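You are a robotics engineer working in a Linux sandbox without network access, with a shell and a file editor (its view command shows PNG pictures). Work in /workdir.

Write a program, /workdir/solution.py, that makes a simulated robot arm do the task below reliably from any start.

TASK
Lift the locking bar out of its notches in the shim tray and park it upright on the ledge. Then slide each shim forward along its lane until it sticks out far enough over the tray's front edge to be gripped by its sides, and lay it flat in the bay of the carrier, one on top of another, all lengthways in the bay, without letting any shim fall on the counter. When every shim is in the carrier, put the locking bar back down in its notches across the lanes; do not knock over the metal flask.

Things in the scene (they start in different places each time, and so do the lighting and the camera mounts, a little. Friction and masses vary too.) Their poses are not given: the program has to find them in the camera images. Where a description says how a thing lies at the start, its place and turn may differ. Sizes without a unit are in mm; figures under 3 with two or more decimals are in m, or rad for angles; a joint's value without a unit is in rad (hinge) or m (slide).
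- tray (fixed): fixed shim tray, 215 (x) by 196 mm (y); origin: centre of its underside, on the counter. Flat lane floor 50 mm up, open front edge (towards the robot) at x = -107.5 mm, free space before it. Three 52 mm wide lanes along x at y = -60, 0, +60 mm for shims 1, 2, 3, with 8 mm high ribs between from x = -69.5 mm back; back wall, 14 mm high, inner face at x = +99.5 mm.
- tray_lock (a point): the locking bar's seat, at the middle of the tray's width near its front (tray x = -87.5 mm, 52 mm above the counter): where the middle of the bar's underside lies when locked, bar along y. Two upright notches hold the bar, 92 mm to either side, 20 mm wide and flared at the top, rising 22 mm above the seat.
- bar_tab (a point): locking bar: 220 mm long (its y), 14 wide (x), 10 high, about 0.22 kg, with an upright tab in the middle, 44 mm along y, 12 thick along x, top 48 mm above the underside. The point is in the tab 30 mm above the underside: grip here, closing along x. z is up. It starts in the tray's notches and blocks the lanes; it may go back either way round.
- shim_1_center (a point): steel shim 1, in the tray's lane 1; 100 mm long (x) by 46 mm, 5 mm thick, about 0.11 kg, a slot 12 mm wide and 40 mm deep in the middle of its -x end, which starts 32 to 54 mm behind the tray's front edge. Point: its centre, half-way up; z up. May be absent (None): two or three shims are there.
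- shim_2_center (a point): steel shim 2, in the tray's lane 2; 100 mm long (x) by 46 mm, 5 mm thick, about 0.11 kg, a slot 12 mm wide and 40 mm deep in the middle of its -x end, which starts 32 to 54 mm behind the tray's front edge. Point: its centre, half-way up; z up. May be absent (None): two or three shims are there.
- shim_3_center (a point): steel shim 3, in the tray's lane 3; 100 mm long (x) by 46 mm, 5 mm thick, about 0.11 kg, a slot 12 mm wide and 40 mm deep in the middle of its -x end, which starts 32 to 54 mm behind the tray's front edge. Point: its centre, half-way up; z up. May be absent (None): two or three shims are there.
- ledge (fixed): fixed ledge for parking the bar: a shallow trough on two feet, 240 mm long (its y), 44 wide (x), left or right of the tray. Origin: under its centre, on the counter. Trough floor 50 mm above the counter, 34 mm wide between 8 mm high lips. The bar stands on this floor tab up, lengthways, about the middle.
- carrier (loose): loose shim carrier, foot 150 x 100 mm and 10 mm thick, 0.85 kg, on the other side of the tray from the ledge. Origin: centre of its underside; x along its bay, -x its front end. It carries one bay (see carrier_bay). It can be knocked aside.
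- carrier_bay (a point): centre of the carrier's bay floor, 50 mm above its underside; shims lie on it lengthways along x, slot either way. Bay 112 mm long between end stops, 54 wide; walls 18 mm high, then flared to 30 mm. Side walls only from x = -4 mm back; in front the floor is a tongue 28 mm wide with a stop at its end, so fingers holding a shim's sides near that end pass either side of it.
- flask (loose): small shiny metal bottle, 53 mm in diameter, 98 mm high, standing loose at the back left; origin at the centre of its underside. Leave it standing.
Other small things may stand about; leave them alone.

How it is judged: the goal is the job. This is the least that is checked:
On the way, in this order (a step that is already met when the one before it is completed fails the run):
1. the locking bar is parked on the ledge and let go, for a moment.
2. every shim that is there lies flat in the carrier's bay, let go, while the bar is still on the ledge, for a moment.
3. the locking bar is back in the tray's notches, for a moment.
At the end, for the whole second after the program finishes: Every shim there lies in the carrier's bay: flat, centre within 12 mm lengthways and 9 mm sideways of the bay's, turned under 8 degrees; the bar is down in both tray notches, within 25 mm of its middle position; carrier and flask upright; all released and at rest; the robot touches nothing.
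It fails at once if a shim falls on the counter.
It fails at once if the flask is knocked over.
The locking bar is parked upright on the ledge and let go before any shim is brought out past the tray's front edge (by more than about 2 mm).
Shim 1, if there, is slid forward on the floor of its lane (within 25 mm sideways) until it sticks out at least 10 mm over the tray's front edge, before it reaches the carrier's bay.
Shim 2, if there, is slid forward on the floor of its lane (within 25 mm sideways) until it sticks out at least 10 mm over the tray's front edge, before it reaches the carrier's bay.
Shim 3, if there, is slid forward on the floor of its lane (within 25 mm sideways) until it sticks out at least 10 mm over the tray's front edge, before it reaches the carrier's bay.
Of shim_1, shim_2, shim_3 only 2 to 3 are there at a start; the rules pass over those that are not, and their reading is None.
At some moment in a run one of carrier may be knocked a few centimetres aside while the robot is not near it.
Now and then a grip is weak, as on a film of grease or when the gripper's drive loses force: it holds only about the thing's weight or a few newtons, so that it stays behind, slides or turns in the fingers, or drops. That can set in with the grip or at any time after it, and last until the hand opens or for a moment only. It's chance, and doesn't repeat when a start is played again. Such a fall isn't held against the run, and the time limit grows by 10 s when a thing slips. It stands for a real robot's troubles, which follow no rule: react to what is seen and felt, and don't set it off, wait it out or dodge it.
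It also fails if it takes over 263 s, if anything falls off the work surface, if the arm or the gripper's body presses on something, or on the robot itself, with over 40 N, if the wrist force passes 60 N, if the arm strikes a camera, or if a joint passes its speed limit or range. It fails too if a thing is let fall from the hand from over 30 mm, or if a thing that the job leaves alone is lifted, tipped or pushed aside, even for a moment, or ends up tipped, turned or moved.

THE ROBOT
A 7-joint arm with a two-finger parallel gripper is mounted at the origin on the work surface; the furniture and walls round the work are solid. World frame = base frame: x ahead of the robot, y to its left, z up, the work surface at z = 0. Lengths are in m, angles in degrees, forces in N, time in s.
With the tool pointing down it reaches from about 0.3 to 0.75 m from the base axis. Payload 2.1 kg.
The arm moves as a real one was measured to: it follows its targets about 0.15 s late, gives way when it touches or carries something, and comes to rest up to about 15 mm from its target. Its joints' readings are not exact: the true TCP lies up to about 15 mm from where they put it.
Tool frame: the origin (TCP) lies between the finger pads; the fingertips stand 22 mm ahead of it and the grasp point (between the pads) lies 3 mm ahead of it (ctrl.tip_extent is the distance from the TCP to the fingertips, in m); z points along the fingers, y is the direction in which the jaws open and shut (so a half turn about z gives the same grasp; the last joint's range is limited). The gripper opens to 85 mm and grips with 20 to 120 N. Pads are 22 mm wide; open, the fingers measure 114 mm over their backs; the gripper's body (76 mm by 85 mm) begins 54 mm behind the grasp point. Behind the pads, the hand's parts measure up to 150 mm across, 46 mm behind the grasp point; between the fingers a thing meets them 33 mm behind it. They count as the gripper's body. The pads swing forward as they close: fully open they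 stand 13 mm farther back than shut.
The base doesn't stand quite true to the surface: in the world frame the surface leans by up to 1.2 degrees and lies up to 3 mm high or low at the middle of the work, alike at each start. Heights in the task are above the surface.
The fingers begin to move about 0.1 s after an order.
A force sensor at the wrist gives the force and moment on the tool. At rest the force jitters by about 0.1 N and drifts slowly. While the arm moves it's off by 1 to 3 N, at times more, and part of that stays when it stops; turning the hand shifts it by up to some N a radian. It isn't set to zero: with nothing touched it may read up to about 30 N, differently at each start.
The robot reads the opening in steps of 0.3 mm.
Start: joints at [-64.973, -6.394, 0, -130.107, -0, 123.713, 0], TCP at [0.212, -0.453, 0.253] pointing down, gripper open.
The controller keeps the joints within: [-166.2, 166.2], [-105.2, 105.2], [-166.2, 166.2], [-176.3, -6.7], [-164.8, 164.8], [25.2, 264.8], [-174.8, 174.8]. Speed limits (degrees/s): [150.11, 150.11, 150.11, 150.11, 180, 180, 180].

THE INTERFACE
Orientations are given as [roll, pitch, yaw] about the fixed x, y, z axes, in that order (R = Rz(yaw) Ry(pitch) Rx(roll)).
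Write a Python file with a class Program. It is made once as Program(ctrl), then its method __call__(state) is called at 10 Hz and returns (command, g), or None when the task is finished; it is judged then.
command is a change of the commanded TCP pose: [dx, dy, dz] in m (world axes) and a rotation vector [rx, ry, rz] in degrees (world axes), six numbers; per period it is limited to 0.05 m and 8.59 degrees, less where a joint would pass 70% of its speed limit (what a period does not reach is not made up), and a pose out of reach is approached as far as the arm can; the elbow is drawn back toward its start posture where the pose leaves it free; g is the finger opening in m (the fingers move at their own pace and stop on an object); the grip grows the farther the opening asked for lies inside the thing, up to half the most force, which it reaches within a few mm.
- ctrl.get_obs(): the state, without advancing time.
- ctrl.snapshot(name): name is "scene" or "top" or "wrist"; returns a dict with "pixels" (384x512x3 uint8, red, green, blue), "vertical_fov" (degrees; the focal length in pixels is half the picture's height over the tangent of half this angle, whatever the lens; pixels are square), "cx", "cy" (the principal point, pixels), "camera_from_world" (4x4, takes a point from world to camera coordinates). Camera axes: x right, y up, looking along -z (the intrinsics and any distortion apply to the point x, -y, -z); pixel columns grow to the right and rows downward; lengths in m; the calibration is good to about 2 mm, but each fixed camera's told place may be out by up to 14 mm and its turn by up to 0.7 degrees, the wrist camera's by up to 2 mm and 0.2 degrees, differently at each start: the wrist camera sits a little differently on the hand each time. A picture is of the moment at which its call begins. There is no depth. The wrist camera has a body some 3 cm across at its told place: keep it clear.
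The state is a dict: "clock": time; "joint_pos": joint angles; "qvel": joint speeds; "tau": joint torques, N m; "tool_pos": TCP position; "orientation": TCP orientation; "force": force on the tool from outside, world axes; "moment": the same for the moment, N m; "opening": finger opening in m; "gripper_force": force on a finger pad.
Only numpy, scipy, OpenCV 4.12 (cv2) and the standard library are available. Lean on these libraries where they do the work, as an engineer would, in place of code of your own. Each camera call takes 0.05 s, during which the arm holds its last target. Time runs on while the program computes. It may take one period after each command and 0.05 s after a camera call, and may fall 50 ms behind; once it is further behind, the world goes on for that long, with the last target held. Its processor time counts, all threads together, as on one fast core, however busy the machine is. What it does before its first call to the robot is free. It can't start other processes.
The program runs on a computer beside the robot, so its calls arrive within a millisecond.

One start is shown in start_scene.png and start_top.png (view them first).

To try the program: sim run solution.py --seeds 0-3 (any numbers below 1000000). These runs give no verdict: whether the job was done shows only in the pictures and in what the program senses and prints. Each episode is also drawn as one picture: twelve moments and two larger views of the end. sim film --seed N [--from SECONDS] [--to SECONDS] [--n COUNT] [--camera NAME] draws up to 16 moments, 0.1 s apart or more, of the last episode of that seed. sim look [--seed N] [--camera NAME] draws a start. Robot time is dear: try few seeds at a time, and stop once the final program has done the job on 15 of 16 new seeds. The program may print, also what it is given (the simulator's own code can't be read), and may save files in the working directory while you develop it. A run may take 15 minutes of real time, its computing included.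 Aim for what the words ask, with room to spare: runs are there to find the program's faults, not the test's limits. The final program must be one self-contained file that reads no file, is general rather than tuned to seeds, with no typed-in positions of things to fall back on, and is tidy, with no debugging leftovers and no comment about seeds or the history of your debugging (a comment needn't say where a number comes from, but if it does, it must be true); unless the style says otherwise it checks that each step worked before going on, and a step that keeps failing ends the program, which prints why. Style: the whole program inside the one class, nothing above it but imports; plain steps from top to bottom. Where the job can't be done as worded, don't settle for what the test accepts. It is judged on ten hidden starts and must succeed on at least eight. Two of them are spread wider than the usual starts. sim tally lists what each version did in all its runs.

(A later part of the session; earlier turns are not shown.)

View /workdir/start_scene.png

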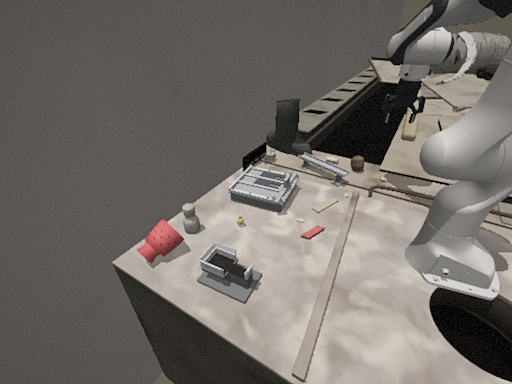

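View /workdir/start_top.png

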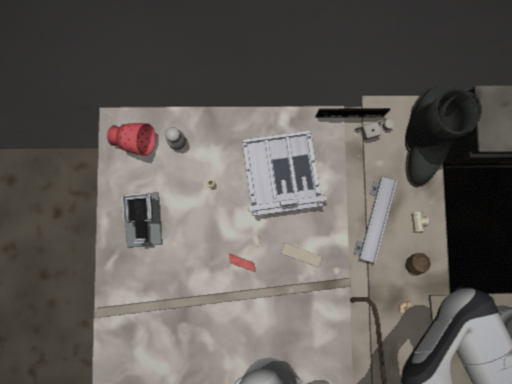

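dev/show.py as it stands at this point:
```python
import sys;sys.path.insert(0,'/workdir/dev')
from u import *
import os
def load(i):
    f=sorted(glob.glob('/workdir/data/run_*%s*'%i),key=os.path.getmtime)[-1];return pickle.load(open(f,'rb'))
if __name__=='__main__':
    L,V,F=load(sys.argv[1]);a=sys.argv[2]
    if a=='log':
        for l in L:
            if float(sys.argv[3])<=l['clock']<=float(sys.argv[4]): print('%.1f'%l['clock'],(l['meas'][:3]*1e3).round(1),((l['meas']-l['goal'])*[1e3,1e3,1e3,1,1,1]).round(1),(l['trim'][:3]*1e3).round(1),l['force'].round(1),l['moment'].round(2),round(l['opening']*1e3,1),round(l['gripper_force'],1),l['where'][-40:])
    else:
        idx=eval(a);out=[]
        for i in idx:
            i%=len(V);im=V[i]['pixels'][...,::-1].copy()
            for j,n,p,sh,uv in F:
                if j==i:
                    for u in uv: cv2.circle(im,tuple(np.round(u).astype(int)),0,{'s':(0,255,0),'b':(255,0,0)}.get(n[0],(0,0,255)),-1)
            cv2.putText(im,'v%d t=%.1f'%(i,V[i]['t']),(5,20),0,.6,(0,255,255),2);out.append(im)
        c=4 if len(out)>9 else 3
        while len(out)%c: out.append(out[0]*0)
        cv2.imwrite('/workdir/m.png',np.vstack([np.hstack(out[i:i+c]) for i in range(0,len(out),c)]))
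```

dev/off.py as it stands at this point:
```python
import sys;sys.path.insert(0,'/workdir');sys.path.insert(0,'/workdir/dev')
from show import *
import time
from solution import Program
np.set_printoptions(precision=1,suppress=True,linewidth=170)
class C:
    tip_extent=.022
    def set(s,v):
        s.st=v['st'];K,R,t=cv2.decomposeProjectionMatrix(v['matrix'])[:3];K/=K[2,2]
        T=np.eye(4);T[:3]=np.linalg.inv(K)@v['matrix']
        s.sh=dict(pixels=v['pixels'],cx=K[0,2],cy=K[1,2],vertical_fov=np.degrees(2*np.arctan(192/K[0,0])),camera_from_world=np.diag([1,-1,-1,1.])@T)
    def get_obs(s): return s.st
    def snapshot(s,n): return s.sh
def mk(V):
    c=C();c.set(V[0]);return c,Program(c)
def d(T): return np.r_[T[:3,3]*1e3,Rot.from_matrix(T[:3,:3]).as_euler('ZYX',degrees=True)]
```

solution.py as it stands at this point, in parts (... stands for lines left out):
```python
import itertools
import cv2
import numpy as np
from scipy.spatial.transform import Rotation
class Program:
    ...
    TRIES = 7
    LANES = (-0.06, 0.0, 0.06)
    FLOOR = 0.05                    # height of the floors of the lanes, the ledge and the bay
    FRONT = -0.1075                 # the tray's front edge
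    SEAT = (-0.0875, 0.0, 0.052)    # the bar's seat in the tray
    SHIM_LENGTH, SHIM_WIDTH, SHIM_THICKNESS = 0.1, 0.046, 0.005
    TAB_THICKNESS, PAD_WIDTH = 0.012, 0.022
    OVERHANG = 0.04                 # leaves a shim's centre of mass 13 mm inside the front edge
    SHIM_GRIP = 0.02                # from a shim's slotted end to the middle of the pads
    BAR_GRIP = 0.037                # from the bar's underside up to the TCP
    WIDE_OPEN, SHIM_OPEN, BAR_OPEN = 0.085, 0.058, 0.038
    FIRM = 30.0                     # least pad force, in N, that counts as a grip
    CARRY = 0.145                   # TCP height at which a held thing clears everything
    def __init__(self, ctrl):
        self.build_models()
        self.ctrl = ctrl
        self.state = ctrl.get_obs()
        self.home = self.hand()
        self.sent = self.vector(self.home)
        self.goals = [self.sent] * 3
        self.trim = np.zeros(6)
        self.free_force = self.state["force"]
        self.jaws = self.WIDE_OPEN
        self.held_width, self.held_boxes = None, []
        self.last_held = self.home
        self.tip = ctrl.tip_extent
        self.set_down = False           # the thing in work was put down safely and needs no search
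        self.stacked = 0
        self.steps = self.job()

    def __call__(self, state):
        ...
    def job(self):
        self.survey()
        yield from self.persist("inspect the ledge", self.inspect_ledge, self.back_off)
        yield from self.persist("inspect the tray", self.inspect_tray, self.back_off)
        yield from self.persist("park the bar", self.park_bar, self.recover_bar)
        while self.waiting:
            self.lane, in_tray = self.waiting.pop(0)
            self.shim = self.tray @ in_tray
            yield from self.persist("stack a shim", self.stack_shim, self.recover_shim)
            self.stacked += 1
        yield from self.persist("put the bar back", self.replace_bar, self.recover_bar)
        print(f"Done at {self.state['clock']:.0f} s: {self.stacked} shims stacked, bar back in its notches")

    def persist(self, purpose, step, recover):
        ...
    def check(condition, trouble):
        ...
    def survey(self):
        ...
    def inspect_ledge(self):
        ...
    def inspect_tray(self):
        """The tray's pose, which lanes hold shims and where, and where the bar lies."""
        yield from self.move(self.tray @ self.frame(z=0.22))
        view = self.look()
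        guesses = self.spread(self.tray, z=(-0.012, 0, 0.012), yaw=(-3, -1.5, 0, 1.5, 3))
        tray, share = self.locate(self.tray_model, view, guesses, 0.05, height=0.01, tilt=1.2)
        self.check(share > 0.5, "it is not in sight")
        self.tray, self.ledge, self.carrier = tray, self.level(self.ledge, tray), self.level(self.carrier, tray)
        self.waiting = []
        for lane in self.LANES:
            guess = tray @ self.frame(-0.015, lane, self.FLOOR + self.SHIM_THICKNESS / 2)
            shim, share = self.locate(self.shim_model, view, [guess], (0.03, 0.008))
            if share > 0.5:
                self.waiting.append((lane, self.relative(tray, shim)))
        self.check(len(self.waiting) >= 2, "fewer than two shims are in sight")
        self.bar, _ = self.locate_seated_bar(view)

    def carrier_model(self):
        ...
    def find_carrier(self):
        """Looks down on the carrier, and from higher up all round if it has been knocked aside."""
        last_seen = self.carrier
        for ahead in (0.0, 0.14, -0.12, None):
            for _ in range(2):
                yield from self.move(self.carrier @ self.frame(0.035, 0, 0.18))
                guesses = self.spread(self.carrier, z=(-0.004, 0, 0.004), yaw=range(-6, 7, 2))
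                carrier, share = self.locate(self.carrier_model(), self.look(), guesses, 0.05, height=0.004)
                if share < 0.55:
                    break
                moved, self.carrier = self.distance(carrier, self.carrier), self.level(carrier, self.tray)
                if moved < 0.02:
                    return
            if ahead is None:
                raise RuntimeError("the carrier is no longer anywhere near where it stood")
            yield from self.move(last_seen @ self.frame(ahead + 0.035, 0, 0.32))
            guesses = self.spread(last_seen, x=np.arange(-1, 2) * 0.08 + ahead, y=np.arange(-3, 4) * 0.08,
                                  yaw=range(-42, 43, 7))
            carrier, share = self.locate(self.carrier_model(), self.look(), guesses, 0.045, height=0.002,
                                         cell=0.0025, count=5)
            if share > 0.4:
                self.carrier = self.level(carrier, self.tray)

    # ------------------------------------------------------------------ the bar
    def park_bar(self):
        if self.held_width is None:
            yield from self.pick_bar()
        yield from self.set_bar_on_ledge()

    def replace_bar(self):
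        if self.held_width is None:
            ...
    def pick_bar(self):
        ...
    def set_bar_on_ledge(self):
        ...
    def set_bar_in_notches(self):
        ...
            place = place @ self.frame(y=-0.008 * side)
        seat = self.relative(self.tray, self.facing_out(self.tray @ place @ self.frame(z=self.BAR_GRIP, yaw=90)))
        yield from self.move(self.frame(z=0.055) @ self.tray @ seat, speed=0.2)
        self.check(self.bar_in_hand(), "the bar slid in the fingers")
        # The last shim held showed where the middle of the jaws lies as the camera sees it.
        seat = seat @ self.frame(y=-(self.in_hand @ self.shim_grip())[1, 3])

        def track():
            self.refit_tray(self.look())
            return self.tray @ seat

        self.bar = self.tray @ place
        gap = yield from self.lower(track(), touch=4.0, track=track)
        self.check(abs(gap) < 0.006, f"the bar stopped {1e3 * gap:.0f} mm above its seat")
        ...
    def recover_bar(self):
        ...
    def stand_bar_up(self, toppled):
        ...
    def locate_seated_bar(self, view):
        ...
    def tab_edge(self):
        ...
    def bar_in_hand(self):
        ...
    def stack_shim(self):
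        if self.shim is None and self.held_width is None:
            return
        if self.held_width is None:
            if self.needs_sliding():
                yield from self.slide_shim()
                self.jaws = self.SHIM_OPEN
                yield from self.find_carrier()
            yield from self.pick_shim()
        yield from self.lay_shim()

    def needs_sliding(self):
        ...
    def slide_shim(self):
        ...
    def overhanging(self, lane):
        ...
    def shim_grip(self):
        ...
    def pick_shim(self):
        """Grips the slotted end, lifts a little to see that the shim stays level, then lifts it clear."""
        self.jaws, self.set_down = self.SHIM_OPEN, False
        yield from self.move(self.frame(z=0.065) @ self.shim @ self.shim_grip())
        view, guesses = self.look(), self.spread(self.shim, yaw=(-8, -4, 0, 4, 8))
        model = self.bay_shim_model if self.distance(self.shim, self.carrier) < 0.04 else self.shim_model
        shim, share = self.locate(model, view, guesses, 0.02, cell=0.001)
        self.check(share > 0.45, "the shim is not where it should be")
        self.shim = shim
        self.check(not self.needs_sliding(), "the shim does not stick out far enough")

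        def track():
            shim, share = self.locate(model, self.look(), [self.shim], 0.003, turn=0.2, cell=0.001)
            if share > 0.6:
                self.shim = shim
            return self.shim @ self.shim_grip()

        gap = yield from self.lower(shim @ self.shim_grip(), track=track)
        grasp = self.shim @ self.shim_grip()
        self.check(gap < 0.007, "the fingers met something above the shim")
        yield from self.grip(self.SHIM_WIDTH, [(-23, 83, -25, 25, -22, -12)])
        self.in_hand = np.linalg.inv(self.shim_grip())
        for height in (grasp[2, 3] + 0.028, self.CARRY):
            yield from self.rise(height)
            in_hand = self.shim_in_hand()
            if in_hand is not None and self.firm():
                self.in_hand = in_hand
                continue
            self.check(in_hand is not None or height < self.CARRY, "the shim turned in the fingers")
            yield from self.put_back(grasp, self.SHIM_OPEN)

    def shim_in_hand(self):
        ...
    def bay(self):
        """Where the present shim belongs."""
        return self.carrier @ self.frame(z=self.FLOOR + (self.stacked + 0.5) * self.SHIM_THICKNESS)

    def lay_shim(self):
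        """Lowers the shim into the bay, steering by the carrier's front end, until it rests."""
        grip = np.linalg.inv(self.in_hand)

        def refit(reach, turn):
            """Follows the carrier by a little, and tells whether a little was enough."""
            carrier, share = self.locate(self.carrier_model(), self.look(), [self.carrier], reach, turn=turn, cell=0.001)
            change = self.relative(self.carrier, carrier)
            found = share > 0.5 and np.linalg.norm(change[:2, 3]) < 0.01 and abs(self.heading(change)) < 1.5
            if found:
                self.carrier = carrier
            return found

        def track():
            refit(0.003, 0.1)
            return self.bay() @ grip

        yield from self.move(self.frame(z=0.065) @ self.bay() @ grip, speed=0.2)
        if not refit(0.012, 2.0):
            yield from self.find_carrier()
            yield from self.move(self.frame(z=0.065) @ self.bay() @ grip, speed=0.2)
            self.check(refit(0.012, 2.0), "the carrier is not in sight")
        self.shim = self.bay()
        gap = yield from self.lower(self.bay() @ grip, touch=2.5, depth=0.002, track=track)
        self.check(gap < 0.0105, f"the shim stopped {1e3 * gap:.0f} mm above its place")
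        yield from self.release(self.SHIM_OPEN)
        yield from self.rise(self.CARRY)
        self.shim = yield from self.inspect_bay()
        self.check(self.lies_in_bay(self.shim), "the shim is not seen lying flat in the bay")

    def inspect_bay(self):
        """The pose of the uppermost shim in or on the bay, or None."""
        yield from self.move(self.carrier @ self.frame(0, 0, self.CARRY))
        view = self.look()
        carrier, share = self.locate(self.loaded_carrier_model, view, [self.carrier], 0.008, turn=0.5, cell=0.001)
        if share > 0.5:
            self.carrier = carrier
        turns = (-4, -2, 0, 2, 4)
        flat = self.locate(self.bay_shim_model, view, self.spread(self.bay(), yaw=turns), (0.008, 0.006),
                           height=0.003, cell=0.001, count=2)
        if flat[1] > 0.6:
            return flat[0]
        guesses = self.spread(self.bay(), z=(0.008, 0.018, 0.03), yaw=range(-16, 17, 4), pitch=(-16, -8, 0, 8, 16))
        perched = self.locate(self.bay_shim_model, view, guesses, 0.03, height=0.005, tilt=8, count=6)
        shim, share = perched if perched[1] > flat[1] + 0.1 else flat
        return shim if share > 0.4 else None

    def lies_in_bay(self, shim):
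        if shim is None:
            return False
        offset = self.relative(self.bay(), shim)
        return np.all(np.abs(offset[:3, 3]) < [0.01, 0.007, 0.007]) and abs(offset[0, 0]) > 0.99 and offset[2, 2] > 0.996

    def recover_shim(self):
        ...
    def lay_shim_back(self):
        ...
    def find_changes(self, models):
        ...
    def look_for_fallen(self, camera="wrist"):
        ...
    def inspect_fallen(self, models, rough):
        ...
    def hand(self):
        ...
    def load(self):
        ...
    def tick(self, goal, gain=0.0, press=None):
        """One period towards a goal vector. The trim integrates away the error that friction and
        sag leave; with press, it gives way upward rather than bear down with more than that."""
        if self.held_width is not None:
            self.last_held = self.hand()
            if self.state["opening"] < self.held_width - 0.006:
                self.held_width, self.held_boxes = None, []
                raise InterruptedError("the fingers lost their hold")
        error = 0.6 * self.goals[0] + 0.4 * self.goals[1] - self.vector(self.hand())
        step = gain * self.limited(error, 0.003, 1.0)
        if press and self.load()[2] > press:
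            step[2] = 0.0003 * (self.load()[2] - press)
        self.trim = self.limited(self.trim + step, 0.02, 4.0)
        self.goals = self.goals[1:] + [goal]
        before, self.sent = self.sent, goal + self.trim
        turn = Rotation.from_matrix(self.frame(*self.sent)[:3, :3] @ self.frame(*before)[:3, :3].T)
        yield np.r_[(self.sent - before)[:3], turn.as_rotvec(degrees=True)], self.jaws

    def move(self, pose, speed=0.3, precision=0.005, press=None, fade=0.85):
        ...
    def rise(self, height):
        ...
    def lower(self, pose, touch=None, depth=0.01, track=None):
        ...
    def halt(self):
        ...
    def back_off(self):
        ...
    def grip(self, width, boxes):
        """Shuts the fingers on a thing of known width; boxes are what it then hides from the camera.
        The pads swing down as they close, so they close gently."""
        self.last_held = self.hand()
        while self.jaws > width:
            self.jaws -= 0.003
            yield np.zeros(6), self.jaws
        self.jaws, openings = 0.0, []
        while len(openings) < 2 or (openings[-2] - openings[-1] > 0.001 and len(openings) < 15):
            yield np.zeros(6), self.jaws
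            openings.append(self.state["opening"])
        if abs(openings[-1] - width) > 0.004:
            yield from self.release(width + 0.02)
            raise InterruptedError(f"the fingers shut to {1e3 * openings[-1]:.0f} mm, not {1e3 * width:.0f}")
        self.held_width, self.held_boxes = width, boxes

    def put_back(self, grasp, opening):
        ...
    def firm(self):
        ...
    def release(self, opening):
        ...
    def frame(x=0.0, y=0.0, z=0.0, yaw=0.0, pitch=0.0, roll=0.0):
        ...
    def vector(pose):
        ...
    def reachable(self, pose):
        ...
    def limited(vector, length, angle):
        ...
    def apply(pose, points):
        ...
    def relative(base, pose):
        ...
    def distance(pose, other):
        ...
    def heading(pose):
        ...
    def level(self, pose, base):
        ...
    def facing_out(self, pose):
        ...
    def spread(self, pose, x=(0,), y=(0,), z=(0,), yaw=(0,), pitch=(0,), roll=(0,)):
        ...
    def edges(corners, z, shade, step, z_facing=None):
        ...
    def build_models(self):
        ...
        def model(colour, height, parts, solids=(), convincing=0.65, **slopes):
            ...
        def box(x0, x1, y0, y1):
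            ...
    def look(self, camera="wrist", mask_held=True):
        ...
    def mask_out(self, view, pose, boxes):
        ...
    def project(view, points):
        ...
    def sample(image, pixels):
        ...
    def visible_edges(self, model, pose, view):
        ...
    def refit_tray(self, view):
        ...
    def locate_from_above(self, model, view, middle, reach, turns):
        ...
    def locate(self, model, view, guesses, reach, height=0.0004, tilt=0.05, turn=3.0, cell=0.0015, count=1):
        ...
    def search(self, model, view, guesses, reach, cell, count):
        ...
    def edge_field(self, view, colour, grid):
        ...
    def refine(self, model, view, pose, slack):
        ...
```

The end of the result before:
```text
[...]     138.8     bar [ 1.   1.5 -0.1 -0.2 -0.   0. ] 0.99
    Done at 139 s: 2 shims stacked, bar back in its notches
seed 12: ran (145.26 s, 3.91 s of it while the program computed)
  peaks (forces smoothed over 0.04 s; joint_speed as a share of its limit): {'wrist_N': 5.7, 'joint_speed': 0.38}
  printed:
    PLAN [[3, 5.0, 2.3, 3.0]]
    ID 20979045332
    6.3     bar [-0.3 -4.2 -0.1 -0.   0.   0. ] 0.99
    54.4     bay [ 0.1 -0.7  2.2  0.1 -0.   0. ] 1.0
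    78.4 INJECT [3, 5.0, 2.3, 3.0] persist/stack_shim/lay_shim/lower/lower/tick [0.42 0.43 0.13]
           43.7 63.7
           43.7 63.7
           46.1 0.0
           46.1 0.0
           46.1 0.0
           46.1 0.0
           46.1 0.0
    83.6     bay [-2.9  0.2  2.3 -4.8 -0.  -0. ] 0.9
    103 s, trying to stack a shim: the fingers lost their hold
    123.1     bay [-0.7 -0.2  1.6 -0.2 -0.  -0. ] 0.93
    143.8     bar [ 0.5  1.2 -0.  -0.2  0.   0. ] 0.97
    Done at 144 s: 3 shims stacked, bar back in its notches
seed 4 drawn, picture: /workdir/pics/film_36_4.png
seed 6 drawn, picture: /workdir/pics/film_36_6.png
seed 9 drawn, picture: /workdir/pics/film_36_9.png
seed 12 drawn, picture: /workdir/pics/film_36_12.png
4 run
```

```bash
cd /workdir && python3 dev/show.py 20979045332 log 100.5 103.6; python3 - <<'E'
import sys;sys.path.insert(0,'dev')
from show import *
L,V,F=load('20979204199')
f=np.array([l['force'] for l in L]);d=np.linalg.norm(f-np.median(f,0),axis=1);i=d.argmax();print(L[i]['clock'],d[i])
for l in L[i-12:i+14]: print('%.1f'%l['clock'],(l['meas'][:3]*1e3).round(1),l['force'].round(1),round(l['opening']*1e3,1),round(l['gripper_force'],1),l['where'][-30:])
E
sim film --seed 12 --from 100 --to 124 --n 16 --camera wrist; sim tally | tail -2
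```

```text
100.6 [466. 110.  87.] [1.4 0.5 7.7 0.1 0.2 0.1] [2.7 1.  0.9] [ 1.9  5.3 -1.8] [-0.26  0.15  0.03] 58.0 0.0 st/stack_shim/pick_shim/lower/lower/tick
100.7 [466.  110.1  84.8] [1.3 0.6 7.  0.  0.1 0. ] [2.2 0.8 0.9] [ 1.9  6.3 -1.6] [-0.27  0.13  0.03] 58.0 0.0 st/stack_shim/pick_shim/lower/lower/tick
100.8 [465.8 110.1  82.6] [ 1.1  0.6  6.3 -0.1  0.1  0.1] [1.8 0.6 0.9] [ 1.6  6.4 -1.8] [-0.28  0.12  0.04] 58.0 0.0 st/stack_shim/pick_shim/lower/lower/tick
100.9 [465.4 110.1  80.8] [ 0.7  0.6  5.6 -0.2  0.1  0.1] [1.6 0.4 0.9] [ 2.2  6.2 -1.5] [-0.27  0.13  0.04] 58.0 0.0 st/stack_shim/pick_shim/lower/lower/tick
101.0 [464.9 109.9  79.2] [ 0.2  0.4  5.1 -0.2  0.1  0.1] [1.5 0.3 0.9] [ 2.   6.3 -1.6] [-0.27  0.14  0.03] 58.0 0.0 st/stack_shim/pick_shim/lower/lower/tick
101.1 [464.6 109.8  78. ] [-0.1  0.3  4.9 -0.2  0.   0.1] [1.5 0.1 0.9] [ 2.   6.2 -1.4] [-0.26  0.15  0.03] 58.0 0.0 st/stack_shim/pick_shim/lower/lower/tick
101.2 [464.4 109.8  77. ] [-0.3  0.3  4.9 -0.2  0.   0.1] [1.6 0.1 0.9] [ 2.1  6.2 -1.4] [-0.26  0.15  0.03] 58.0 0.0 st/stack_shim/pick_shim/lower/lower/tick
101.3 [464.3 109.8  76.1] [-0.4  0.3  5.  -0.2 -0.   0.1] [ 1.8 -0.   0.9] [ 1.9  5.9 -1.3] [-0.27  0.14  0.03] 58.0 0.0 st/stack_shim/pick_shim/lower/lower/tick
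101.4 [464.3 109.8  75.2] [-0.4  0.3  5.1 -0.2 -0.   0.1] [ 1.9 -0.1  0.9] [ 2.   5.9 -1.9] [-0.27  0.14  0.03] 58.0 0.0 st/stack_shim/pick_shim/lower/lower/tick
101.5 [464.3 109.7  74.2] [-0.4  0.2  5.1 -0.1 -0.   0.1] [ 2.  -0.2  0.9] [ 1.9  5.9 -1.2] [-0.26  0.15  0.03] 58.0 0.0 st/stack_shim/pick_shim/lower/lower/tick
101.6 [464.3 109.6  73.2] [-0.4  0.   5.1 -0.1 -0.   0.1] [ 2.2 -0.2  0.9] [ 1.9  5.8 -1.2] [-0.27  0.14  0.03] 58.0 0.0 st/stack_shim/pick_shim/lower/lower/tick
101.7 [464.3 109.4  72.1] [-0.4 -0.1  0.   0.  -0.   0. ] [ 2.2 -0.2 -3.1] [ 2.3  5.8 -1.5] [-0.28  0.16  0.02] 58.0 0.0 persist/stack_shim/pick_shim/grip
101.8 [464.3 109.3  71.1] [-0.4 -0.2 -1.   0.1 -0.  -0. ] [ 2.2 -0.2 -3.1] [ 2.2  5.8 -1.8] [-0.27  0.14  0.02] 58.0 0.0 persist/stack_shim/pick_shim/grip
101.9 [464.2 109.3  70.4] [-0.4 -0.2 -1.7  0.1 -0.  -0. ] [ 2.2 -0.2 -3.1] [ 1.8  5.9 -1.5] [-0.26  0.15  0.04] 54.9 0.0 persist/stack_shim/pick_shim/grip
102.0 [464.3 109.3  70.2] [-0.4 -0.2 -1.9  0.1 -0.  -0. ] [ 2.2 -0.2 -3.1] [ 1.8  5.9 -1.4] [-0.25  0.13  0.03] 51.9 0.0 persist/stack_shim/pick_shim/grip
102.1 [464.3 109.3  70.2] [-0.4 -0.2 -1.9  0.1 -0.  -0. ] [ 2.2 -0.2 -3.1] [ 1.7  5.9 -1.4] [-0.26  0.13  0.04] 49.2 0.0 persist/stack_shim/pick_shim/grip
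102.2 [464.4 109.4  70.2] [-0.3 -0.1 -1.9  0.1 -0.1 -0. ] [ 2.2 -0.2 -3.1] [ 1.6  5.6 -0.7] [-0.27  0.2   0.03] 46.1 3.1 persist/stack_shim/pick_shim/grip
102.3 [464.7 109.6  70.5] [ 0.1  0.1 -1.6  0.1 -0.1  0. ] [ 2.2 -0.2 -3.1] [0.7 5.5 2.3] [-0.3   0.37  0.03] 43.7 61.3 persist/stack_shim/pick_shim/grip
102.4 [464.8 109.7  70.5] [ 0.1  0.2 -3.6  0.1 -0.2  0. ] [-2.2  0.2  4. ] [ 2.6  7.8 -0.7] [0.37 0.05 0.21] 43.7 61.1 sist/stack_shim/pick_shim/rise/move/tick
102.5 [464.8 110.2  70.5] [ 0.1  0.7 -8.5  0.2 -0.2  0. ] [-2.2  0.2  4. ] [ 2.1  6.1 -2. ] [-0.14  0.1   0.07] 45.8 10.9 sist/stack_shim/pick_shim/rise/move/tick
102.6 [464.9 110.7  70.8] [  0.3   1.2 -14.6   0.2  -0.2   0.1] [-2.2  0.2  4. ] [ 1.9  5.9 -2.6] [-0.29  0.2   0.02] 45.8 5.1 sist/stack_shim/pick_shim/rise/move/tick
102.7 [466.1 111.3  73.2] [  1.4   1.8 -18.6   0.2  -0.4   0.2] [-2.2  0.2  4. ] [ 2.6  5.9 -2.5] [-0.3   0.17  0.03] 45.8 4.5 sist/stack_shim/pick_shim/rise/move/tick
102.8 [467.3 111.5  78.5] [  2.6   2.  -18.2   0.2  -0.4   0.3] [-2.2  0.2  4. ] [ 1.3  6.3 -1.5] [-0.29  0.14  0.03] 44.4 0.0 sist/stack_shim/pick_shim/rise/move/tick
102.9 [468.2 111.7  85.9] [0. 0. 0. 0. 0. 0.] [-3. -2.  3.] [ 2.2  6.1 -0.9] [-0.27  0.14  0.03] 28.8 0.0 persist/recover_shim/back_off/release
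103.0 [468.2 111.8  93.3] [-0.   0.1  7.3 -0.  -0.   0. ] [-3. -2.  3.] [ 2.2  5.9 -0.8] [-0.29  0.17  0.03] 12.5 0.0 persist/recover_shim/back_off/release
103.1 [467.9 111.8  98.1] [-0.3  0.1 12.1 -0.  -0.   0. ] [-3. -2.  3.] [ 1.5  5.9 -1. ] [-0.29  0.16  0.03] 25.8 0.0 persist/recover_shim/back_off/release
103.2 [467.6 111.8  99. ] [-0.6  0.  13.  -0.   0.   0. ] [-3. -2.  3.] [ 1.9  5.8 -2. ] [-0.29  0.15  0.04] 40.7 0.0 persist/recover_shim/back_off/release
103.3 [467.3 111.6  98.9] [-0.9 -0.1 12.9 -0.   0.1 -0. ] [-3. -2.  3.] [ 2.   5.9 -1.9] [-0.29  0.16  0.04] 48.8 0.0 persist/recover_shim/back_off/release
103.4 [467.2 111.6  98.8] [-1.  -0.1 12.9 -0.   0.1 -0. ] [-3. -2.  3.] [ 2.   6.  -1.8] [-0.28  0.15  0.03] 48.8 0.0 persist/recover_shim/back_off/release
103.5 [467.2 111.6  98.8] [-1.  -0.1 10.3 -0.   0.1 -0. ] [3. 2. 4.] [ 2.   5.9 -1.7] [-0.29  0.15  0.03] 48.8 0.0 ist/recover_shim/back_off/rise/move/tick
103.6 [467.2 111.6  98.8] [-1.  -0.1  3.7 -0.   0.1 -0. ] [3. 2. 4.] [ 1.9  6.  -1.8] [-0.28  0.15  0.03] 48.8 0.0 ist/recover_shim/back_off/rise/move/tick
61.0083 12.38957388384988
59.8 [363.4  63.7  29.1] [-4.1 -0.6 -1.7] 58.0 0.0 him/pick_shim/lower/lower/tick
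59.9 [363.5  63.7  27.5] [-4.1 -1.1 -1.5] 58.0 0.0 him/pick_shim/lower/lower/tick
60.0 [363.5  63.8  26.1] [-4.3 -0.9 -1.6] 58.0 0.0 him/pick_shim/lower/lower/tick
60.1 [363.5  63.8  24.9] [-4.1 -0.8 -1.7] 58.0 0.0 him/pick_shim/lower/lower/tick
60.2 [363.4  63.7  23.9] [-4.4 -0.5 -1.6] 58.0 0.0 him/pick_shim/lower/lower/tick
60.3 [363.3  63.7  23. ] [-4.3 -0.7 -1.5] 58.0 0.0 him/pick_shim/lower/lower/tick
60.4 [363.2  63.7  22. ] [-4.3 -0.6 -1.6] 58.0 0.0 him/pick_shim/lower/lower/tick
60.5 [363.1  63.6  21.1] [-4.7 -0.7 -1.3] 58.0 0.0 sist/stack_shim/pick_shim/grip
60.6 [363.2  63.7  20.6] [-7.9 -1.5  7.8] 58.0 4.7 sist/stack_shim/pick_shim/grip
60.7 [363.1  66.2  21.4] [-4.6 -0.  -0.8] 54.9 0.1 sist/stack_shim/pick_shim/grip
60.8 [362.9  67.7  21.8] [-8.8  4.   6.3] 52.2 4.1 sist/stack_shim/pick_shim/grip
60.9 [362.6  69.3  22.3] [-8.9  5.2  6.3] 49.2 4.3 sist/stack_shim/pick_shim/grip
61.0 [362.3  70.5  22.8] [-9.7  4.7  8.1] 46.1 10.9 sist/stack_shim/pick_shim/grip
61.1 [362.2  70.9  23.3] [-7.5  4.8  5.2] 43.4 62.5 sist/stack_shim/pick_shim/grip
61.2 [362.6  69.9  23.3] [-7.   4.3  4.7] 43.4 62.1 _shim/pick_shim/rise/move/tick
61.3 [362.9  69.4  23.3] [-6.3  3.6  4. ] 43.4 62.0 _shim/pick_shim/rise/move/tick
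61.4 [363.   69.   23.4] [-4.7  0.7 -2.2] 43.4 60.6 _shim/pick_shim/rise/move/tick
61.5 [363.5  65.5  23.9] [-4.1 -1.9 -3.1] 43.4 60.6 _shim/pick_shim/rise/move/tick
61.6 [364.2  62.7  26.4] [-3.7 -1.7 -2.9] 43.4 60.6 _shim/pick_shim/rise/move/tick
61.7 [365.2  62.8  31.7] [-3.1 -1.2 -2.5] 43.4 60.6 _shim/pick_shim/rise/move/tick
61.8 [366.   63.6  38.5] [-3.4 -0.4 -3.1] 43.4 60.6 _shim/pick_shim/rise/move/tick
62.0 [365.3  63.3  46. ] [-4.1 -0.5 -2.3] 43.4 60.6 _shim/pick_shim/rise/move/tick
62.1 [364.   62.8  47.8] [-4.7 -0.4 -3.2] 43.4 60.6 _shim/pick_shim/rise/move/tick
62.2 [363.6  62.4  49.2] [-4.3 -1.  -3.4] 43.4 60.6 _shim/pick_shim/rise/move/tick
62.3 [363.9  61.9  52.5] [-4.8 -1.3 -3.5] 43.4 60.6 _shim/pick_shim/rise/move/tick
62.4 [364.4  61.4  58.9] [-3.9 -1.4 -3.9] 43.4 60.6 _shim/pick_shim/rise/move/tick
picture: /workdir/pics/part_7_12.png
version 11, dev/run.py: 4 runs, on seeds 4,6,9,12; peak wrist force 26 N, highest fall 26 mm, largest shift of a thing to be left alone 64 mm
The program as it stands hasn't run.
```

```bash
cd /workdir/dev && cat > o8.py <<'E'
from off import *
for f in sorted(glob.glob('../data/run_*'))[5:]:
    L,V,F=pickle.load(open(f,'rb'));c,P=mk(V)
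    T=np.array([l['clock'] for l in L]);out=[];n=0;last=None
    for i,name,p,sh,_ in F:
        if name!='loaded_carrier_model' or sh<.55: continue
        w=L[min(np.searchsorted(T,V[i]['t'])-1,len(L)-1)]['where']
        if 'inspect_bay' in w: tag='B';n+=1
        elif 'find_carrier' in w and 'lay_shim' not in w and V[i]['handpose'][2,3]<.25: tag='f'
        else: continue
        c.set(V[i]);v=P.look();P.carrier=p;res=[]
        for st in ([n-1,n] if tag=='B' else [n-1]):
            P.stacked=st
            s,q=P.locate(P.bay_shim_model,v,P.spread(P.bay(),yaw=range(-10,11,2)),(.008,.006),height=.003,cell=.001,count=2)
            res.append((d(P.relative(P.bay(),s))[:4],q))
        mv=0 if last is None else P.distance(last,p)*1e3;last=p
        if tag=='B': out.append('B z%.1f/%.1f'%(res[0][0][2],res[1][0][2]))
        elif mv>12: out.append('KNOCK %d %s %.2f'%(mv,res[0][0],res[0][1]))
    print(f[-15:-4],' | '.join(out))
E
python3 o8.py
```

```text
18708585828 
18708753555 
18708921379 
19004471210 B z1.7/0.8 | B z1.9/-0.8
19004662120 
19004756420 
19245879015 B z0.9/1.5 | B z0.9/-2.6
19245880771 B z0.8/1.0 | B z1.4/-2.0
19245907021 B z2.2/2.3
19246235786 B z1.4/0.6 | B z1.8/-2.4 | B z1.7/-2.5
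19415673896 B z3.1/-0.5 | B z2.6/-0.0 | B z2.2/-1.8
19460906328 B z0.9/0.9 | KNOCK 92 [ 3.2 -2.9  0.5  6.8] 0.99 | B z1.6/-2.0
19465724418 B z1.5/0.6 | B z1.9/-1.2 | B z1.4/-2.8
19492290398 B z0.8/0.8 | B z1.4/-0.6 | B z1.3/0.7
20020990344 
20021153298 B z1.3/-1.8 | B z0.9/0.1
20021172573 B z1.5/0.9 | B z3.3/0.6
20021398469 B z0.9/1.0 | KNOCK 92 [ 3.2 -2.8  0.6  7.6] 0.98 | B z2.0/-1.7
20383486943 B z0.7/0.5 | B z0.5/-0.9
20383486946 
20383671235 
20383718571 
20979018158 B z0.4/0.8 | B z0.9/-0.4
20979018189 B z0.7/1.2 | B z1.4/0.9
20979045332 B z2.2/2.3 | B z2.3/-0.9 | B z1.6/-1.3
20979204199 B z1.4/0.7 | B z2.3/-0.2
```

```bash
cd /workdir && python3 - <<'E'
s=open('solution.py').read()
def rep(a,b):
    global s
    assert s.count(a)==1,a
    s=s.replace(a,b)
rep('''        self.set_down = False           # the thing in work was put down safely and needs no search
        self.stacked = 0
''','''        self.set_down = True            # the thing in work lies where it is known to and needs no search
        self.stacked = 0
        self.askew = False              # the stack in the bay may have been shaken out of line
''')
rep('''            self.shim = self.tray @ in_tray
            yield from self.persist("stack a shim", self.stack_shim, self.recover_shim)
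            self.stacked += 1
        yield from self.persist("put the bar back", self.replace_bar, self.recover_bar)
''','''            self.shim, self.set_down = self.tray @ in_tray, True
            yield from self.persist("stack a shim", self.stack_shim, self.recover_shim)
            self.stacked += 1
        if self.askew:
            yield from self.persist("square the stack", self.square_stack, self.back_off)
        yield from self.persist("put the bar back", self.replace_bar, self.recover_bar)
        yield from self.persist("check the stack", self.square_stack, self.back_off)
''')
rep('''                if moved < 0.02:
                    return
''','''                if moved < 0.02:
                    self.askew |= self.stacked > 0 and self.distance(carrier, last_seen) > 0.01
                    return
''')
rep('''        self.jaws, self.set_down = self.SHIM_OPEN, False
        yield from self.move(self.frame(z=0.065) @ self.shim @ self.shim_grip())''','''        self.jaws = self.SHIM_OPEN
        yield from self.move(self.frame(z=0.065) @ self.shim @ self.shim_grip())''')
rep('''        self.check(share > 0.45, "the shim is not where it should be")
''','''        self.set_down, self.last_held = share > 0.45, self.hand()
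        self.check(self.set_down, "the shim is not where it should be")
''')
rep('''        self.last_held = self.hand()
        while self.jaws > width:''','''        self.set_down, self.last_held = False, self.hand()
        while self.jaws > width:''')
rep('''        self.check(self.lies_in_bay(self.shim), "the shim is not seen lying flat in the bay")

    def inspect_bay(self):
        """The pose of the uppermost shim in or on the bay, or None."""
''','''        self.check(self.lies_in_bay(self.shim), "the shim is not seen lying flat in the bay")

    def square_stack(self):
        """Squeezes a stack that is askew lightly between the pads, which brings it in line with the bay."""
        self.jaws = 0.07
        yield from self.find_carrier()
        if self.askew:
            grip = self.frame(z=self.FLOOR + self.SHIM_THICKNESS / 2) @ self.shim_grip()
            yield from self.move(self.frame(z=0.06) @ self.carrier @ grip)
            self.check(self.refit_carrier(0.012, 2.0), "the carrier is not in sight")
            gap = yield from self.lower(self.frame(z=-0.002) @ self.carrier @ grip)
            self.check(gap < 0.005, "the fingers met something above the stack")
            for self.jaws in np.linspace(self.jaws, self.SHIM_WIDTH - 0.0008, 16):
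                yield np.zeros(6), self.jaws
            for _ in range(4):
                yield np.zeros(6), self.jaws
            yield from self.release(self.SHIM_OPEN)
            yield from self.rise(self.CARRY)
            self.askew = False
        self.check(self.lies_in_bay((yield from self.inspect_bay())) and not self.askew, "it is not seen lying square")

    def inspect_bay(self):
        """The pose of the uppermost shim in or on the bay, or None."""
''')
rep('''        turns = (-4, -2, 0, 2, 4)
        flat = self.locate(self.bay_shim_model, view, self.spread(self.bay(), yaw=turns), (0.008, 0.006),
                           height=0.003, cell=0.001, count=2)
        if flat[1] > 0.6:
            return flat[0]
''','''        flat = self.locate(self.bay_shim_model, view, self.spread(self.bay(), yaw=range(-8, 9, 2)), (0.008, 0.006),
                           height=0.003, cell=0.001, count=2)
        if flat[1] > 0.6:
            self.askew |= abs(self.heading(self.relative(self.bay(), flat[0]))) > 3.5
            return flat[0]
''')
rep('''        return np.all(np.abs(offset[:3, 3]) < [0.01, 0.007, 0.007]) and abs(offset[0, 0]) > 0.99 and offset[2, 2] > 0.996''',
'''        return np.all(np.abs(offset[:3, 3]) < [0.01, 0.007, 0.007]) and abs(offset[0, 0]) > 0.985 and offset[2, 2] > 0.996''')
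rep('''        """Where the present shim belongs."""
        return self.carrier @ self.frame(z=self.FLOOR + (self.stacked + 0.5) * self.SHIM_THICKNESS)''',
'''        """Where the shim in work belongs or, once all are in, the uppermost."""
        below = min(self.stacked, self.shim_count - 1)
        return self.carrier @ self.frame(z=self.FLOOR + (below + 0.5) * self.SHIM_THICKNESS)''')
rep('''        self.check(len(self.waiting) >= 2, "fewer than two shims are in sight")''','''        self.shim_count = len(self.waiting)
        self.check(self.shim_count >= 2, "fewer than two shims are in sight")''')
rep('''        def refit(reach, turn):
            """Follows the carrier by a little, and tells whether a little was enough."""
            carrier, share = self.locate(self.carrier_model(), self.look(), [self.carrier], reach, turn=turn, cell=0.001)
            change = self.relative(self.carrier, carrier)
            found = share > 0.5 and np.linalg.norm(change[:2, 3]) < 0.01 and abs(self.heading(change)) < 1.5
            if found:
                self.carrier = carrier
            return found

        def track():
            refit(0.003, 0.1)''','''        def track():
            self.refit_carrier(0.003, 0.1)''')
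rep("if not refit(0.012, 2.0):","if not self.refit_carrier(0.012, 2.0):")
rep("self.check(refit(0.012, 2.0),","self.check(self.refit_carrier(0.012, 2.0),")
rep('''    # ------------------------------------------------------------------ the bar
''','''    def refit_carrier(self, reach, turn):
        """Follows the carrier by a little, and tells whether a little was enough."""
        carrier, share = self.locate(self.carrier_model(), self.look(), [self.carrier], reach, turn=turn, cell=0.001)
        change = self.relative(self.carrier, carrier)
        found = share > 0.5 and np.linalg.norm(change[:2, 3]) < 0.01 and abs(self.heading(change)) < 1.5
        if found:
            self.carrier = carrier
        return found

    # ------------------------------------------------------------------ the bar
''')
rep('''                    return
        yield from self.find_carrier()
        self.shim = yield from self.inspect_bay()''','''                    return
        self.check(self.distance(self.last_held, self.bay()) < 0.1, "the shim is nowhere to be seen")
        yield from self.find_carrier()
        self.shim = yield from self.inspect_bay()''')
rep('''            for self.jaws in np.linspace(self.jaws, self.SHIM_WIDTH - 0.0008, 16):
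                yield np.zeros(6), self.jaws
            for _ in range(4):
                yield np.zeros(6), self.jaws
''','''            for _ in range(20):
                self.jaws = max(self.jaws - 0.0015, self.SHIM_WIDTH - 0.0008)
                yield np.zeros(6), self.jaws
''')
open('solution.py','w').write(s)
E
VERB=1 python3 dev/mk.py; sim run dev/run.py --seeds 4,13,16,17 | grep -v "v2 shim_model .* 0\.[23][0-9]*$" | grep -v "lowered \(pick\|slide\|set\)"; sim tally | tail -2
```

```text
seed 4: ran (105.05 s, 2.75 s of it while the program computed)
  peaks (forces smoothed over 0.04 s; joint_speed as a share of its limit): {'wrist_N': 5.15, 'joint_speed': 0.38}
  printed:
    ID 21279716293
    6.5     bar [-0.4 -7.4 -0.2 -0.   0.   0. ] 0.99
    49.2     lowered lay_shim gap 2.7 [-1.17 -0.89  3.08]
    51.7     bay [ 1.4 -1.   1.3  0.3 -0.   0. ] 0.99
    77.2     lowered lay_shim gap 9.7 [-0.17 -0.18  3.29]
    79.6     bay [ 2.  -0.4  1.8 -0.2 -0.   0. ] 0.95
    99.9     bar [ 2.   1.6 -0.1 -0.1 -0.   0. ] 1.0
    103.5     bay [ 2.  -0.3  0.9  0.2 -0.   0. ] 0.95
    Done at 104 s: 2 shims stacked, bar back in its notches
seed 13: ran (116.59 s, 4.24 s of it while the program computed)
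  peaks (forces smoothed over 0.04 s; joint_speed as a share of its limit): {'wrist_N': 6.94, 'joint_speed': 0.42}
  printed:
    ID 21279614004
    6.5     bar [-0.1  7.3  0.1 -0.1  0.   0. ] 0.98
    49.2     lowered lay_shim gap 2.9 [-1.75 -0.72  3.44]
    51.7     bay [ 0.6 -1.1  1.3 -0.4 -0.   0. ] 0.98
    63.1 v24 loaded_carrier_model [492.1 225.8  -4.6  -2.1  -0.2  -1.4] 0.11
    80.7     lowered lay_shim gap 4.3 [-1.37  0.06  2.62]
    83.1     bay [ 0.1 -1.   1.8 -0.9 -0.  -0. ] 0.68
    89.1     lowered square_stack gap 2.1 [ 0.1   0.07 -0.11]
    93.6     bay [ 1.6 -2.2  1.5  1.  -0.   0. ] 0.89
    112.2 v51 bar_ends_model [516.9   1.8  55.9   1.5  -0.1  -1.4] 0.5
    112.2     bar [ -0.5 -10.4  -0.3  -0.   -0.   -0. ] 0.5
    115.1     bay [ 1.8 -2.1  1.4  1.  -0.   0. ] 0.89
    Done at 115 s: 2 shims stacked, bar back in its notches
seed 16: ran (110.54 s, 2.29 s of it while the program computed)
  peaks (forces smoothed over 0.04 s; joint_speed as a share of its limit): {'wrist_N': 5.81, 'joint_speed': 0.37}
  printed:
    ID 21280311137
    6.3     bar [-0.   1.2 -0.1 -0.  -0.   0. ] 0.99
    16.1     lowered put_back gap 2.1 [-0.33  0.19 -0.05]
    17 s, trying to park the bar: the grip was weak, so the thing was put down again
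    57.0     lowered lay_shim gap 3.7 [-1.76 -0.89  5.64]
    59.5     bay [ 1.5 -0.2  1.5  0.3 -0.   0. ] 1.0
    83.7     lowered lay_shim gap 4.7 [-1.48 -0.46  3.7 ]
    86.1     bay [ 1.5 -0.6  1.7 -0.  -0.  -0. ] 0.93
    106.0     bar [ 1.1  0.7 -0.1 -0.2  0.   0. ] 0.97
    109.0     bay [ 1.1 -0.5  1.9  0.1 -0.   0. ] 0.92
    Done at 109 s: 2 shims stacked, bar back in its notches
seed 17: ran (135.76 s, 4.21 s of it while the program computed)
  peaks (forces smoothed over 0.04 s; joint_speed as a share of its limit): {'wrist_N': 5.32, 'joint_speed': 0.43}
  printed:
    ID 21280057561
    6.4     bar [-0.3  3.7 -0.  -0.1  0.   0. ] 1.0
    34.6 v9 empty_carrier_model [518.6 274.8   2.2 -22.5  -0.5  -1.1] 0.52
    54.1     lowered lay_shim gap 3.7 [-1.   -0.48  2.55]
    56.6     bay [ 0.3 -1.4  3.1 -1.1 -0.   0. ] 0.97
    81.8     lowered lay_shim gap 5.2 [-0.92 -0.74  2.56]
    84.2     bay [ 1.6 -1.1  2.6  0.  -0.  -0. ] 0.97
    109.0     lowered lay_shim gap 5.2 [-0.24 -0.46  3.09]
    111.3     bay [ 1.8 -0.8  2.1  0.2 -0.   0. ] 0.99
    131.1     bar [ 0.3  1.9 -0.1 -0.2 -0.   0. ] 0.98
    134.3     bay [ 1.8 -0.6  2.   0.5 -0.   0. ] 0.99
    Done at 134 s: 3 shims stacked, bar back in its notches
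seed 4 drawn, picture: /workdir/pics/film_40_4.png
seed 13 drawn, picture: /workdir/pics/film_40_13.png
seed 16 drawn, picture: /workdir/pics/film_40_16.png
seed 17 drawn, picture: /workdir/pics/film_40_17.png
4 run
version 12, dev/run.py: 4 runs, on seeds 4,13,16-17; peak wrist force 7 N, highest fall 0 mm, largest shift of a thing to be left alone 74 mm
The program as it stands hasn't run.
```

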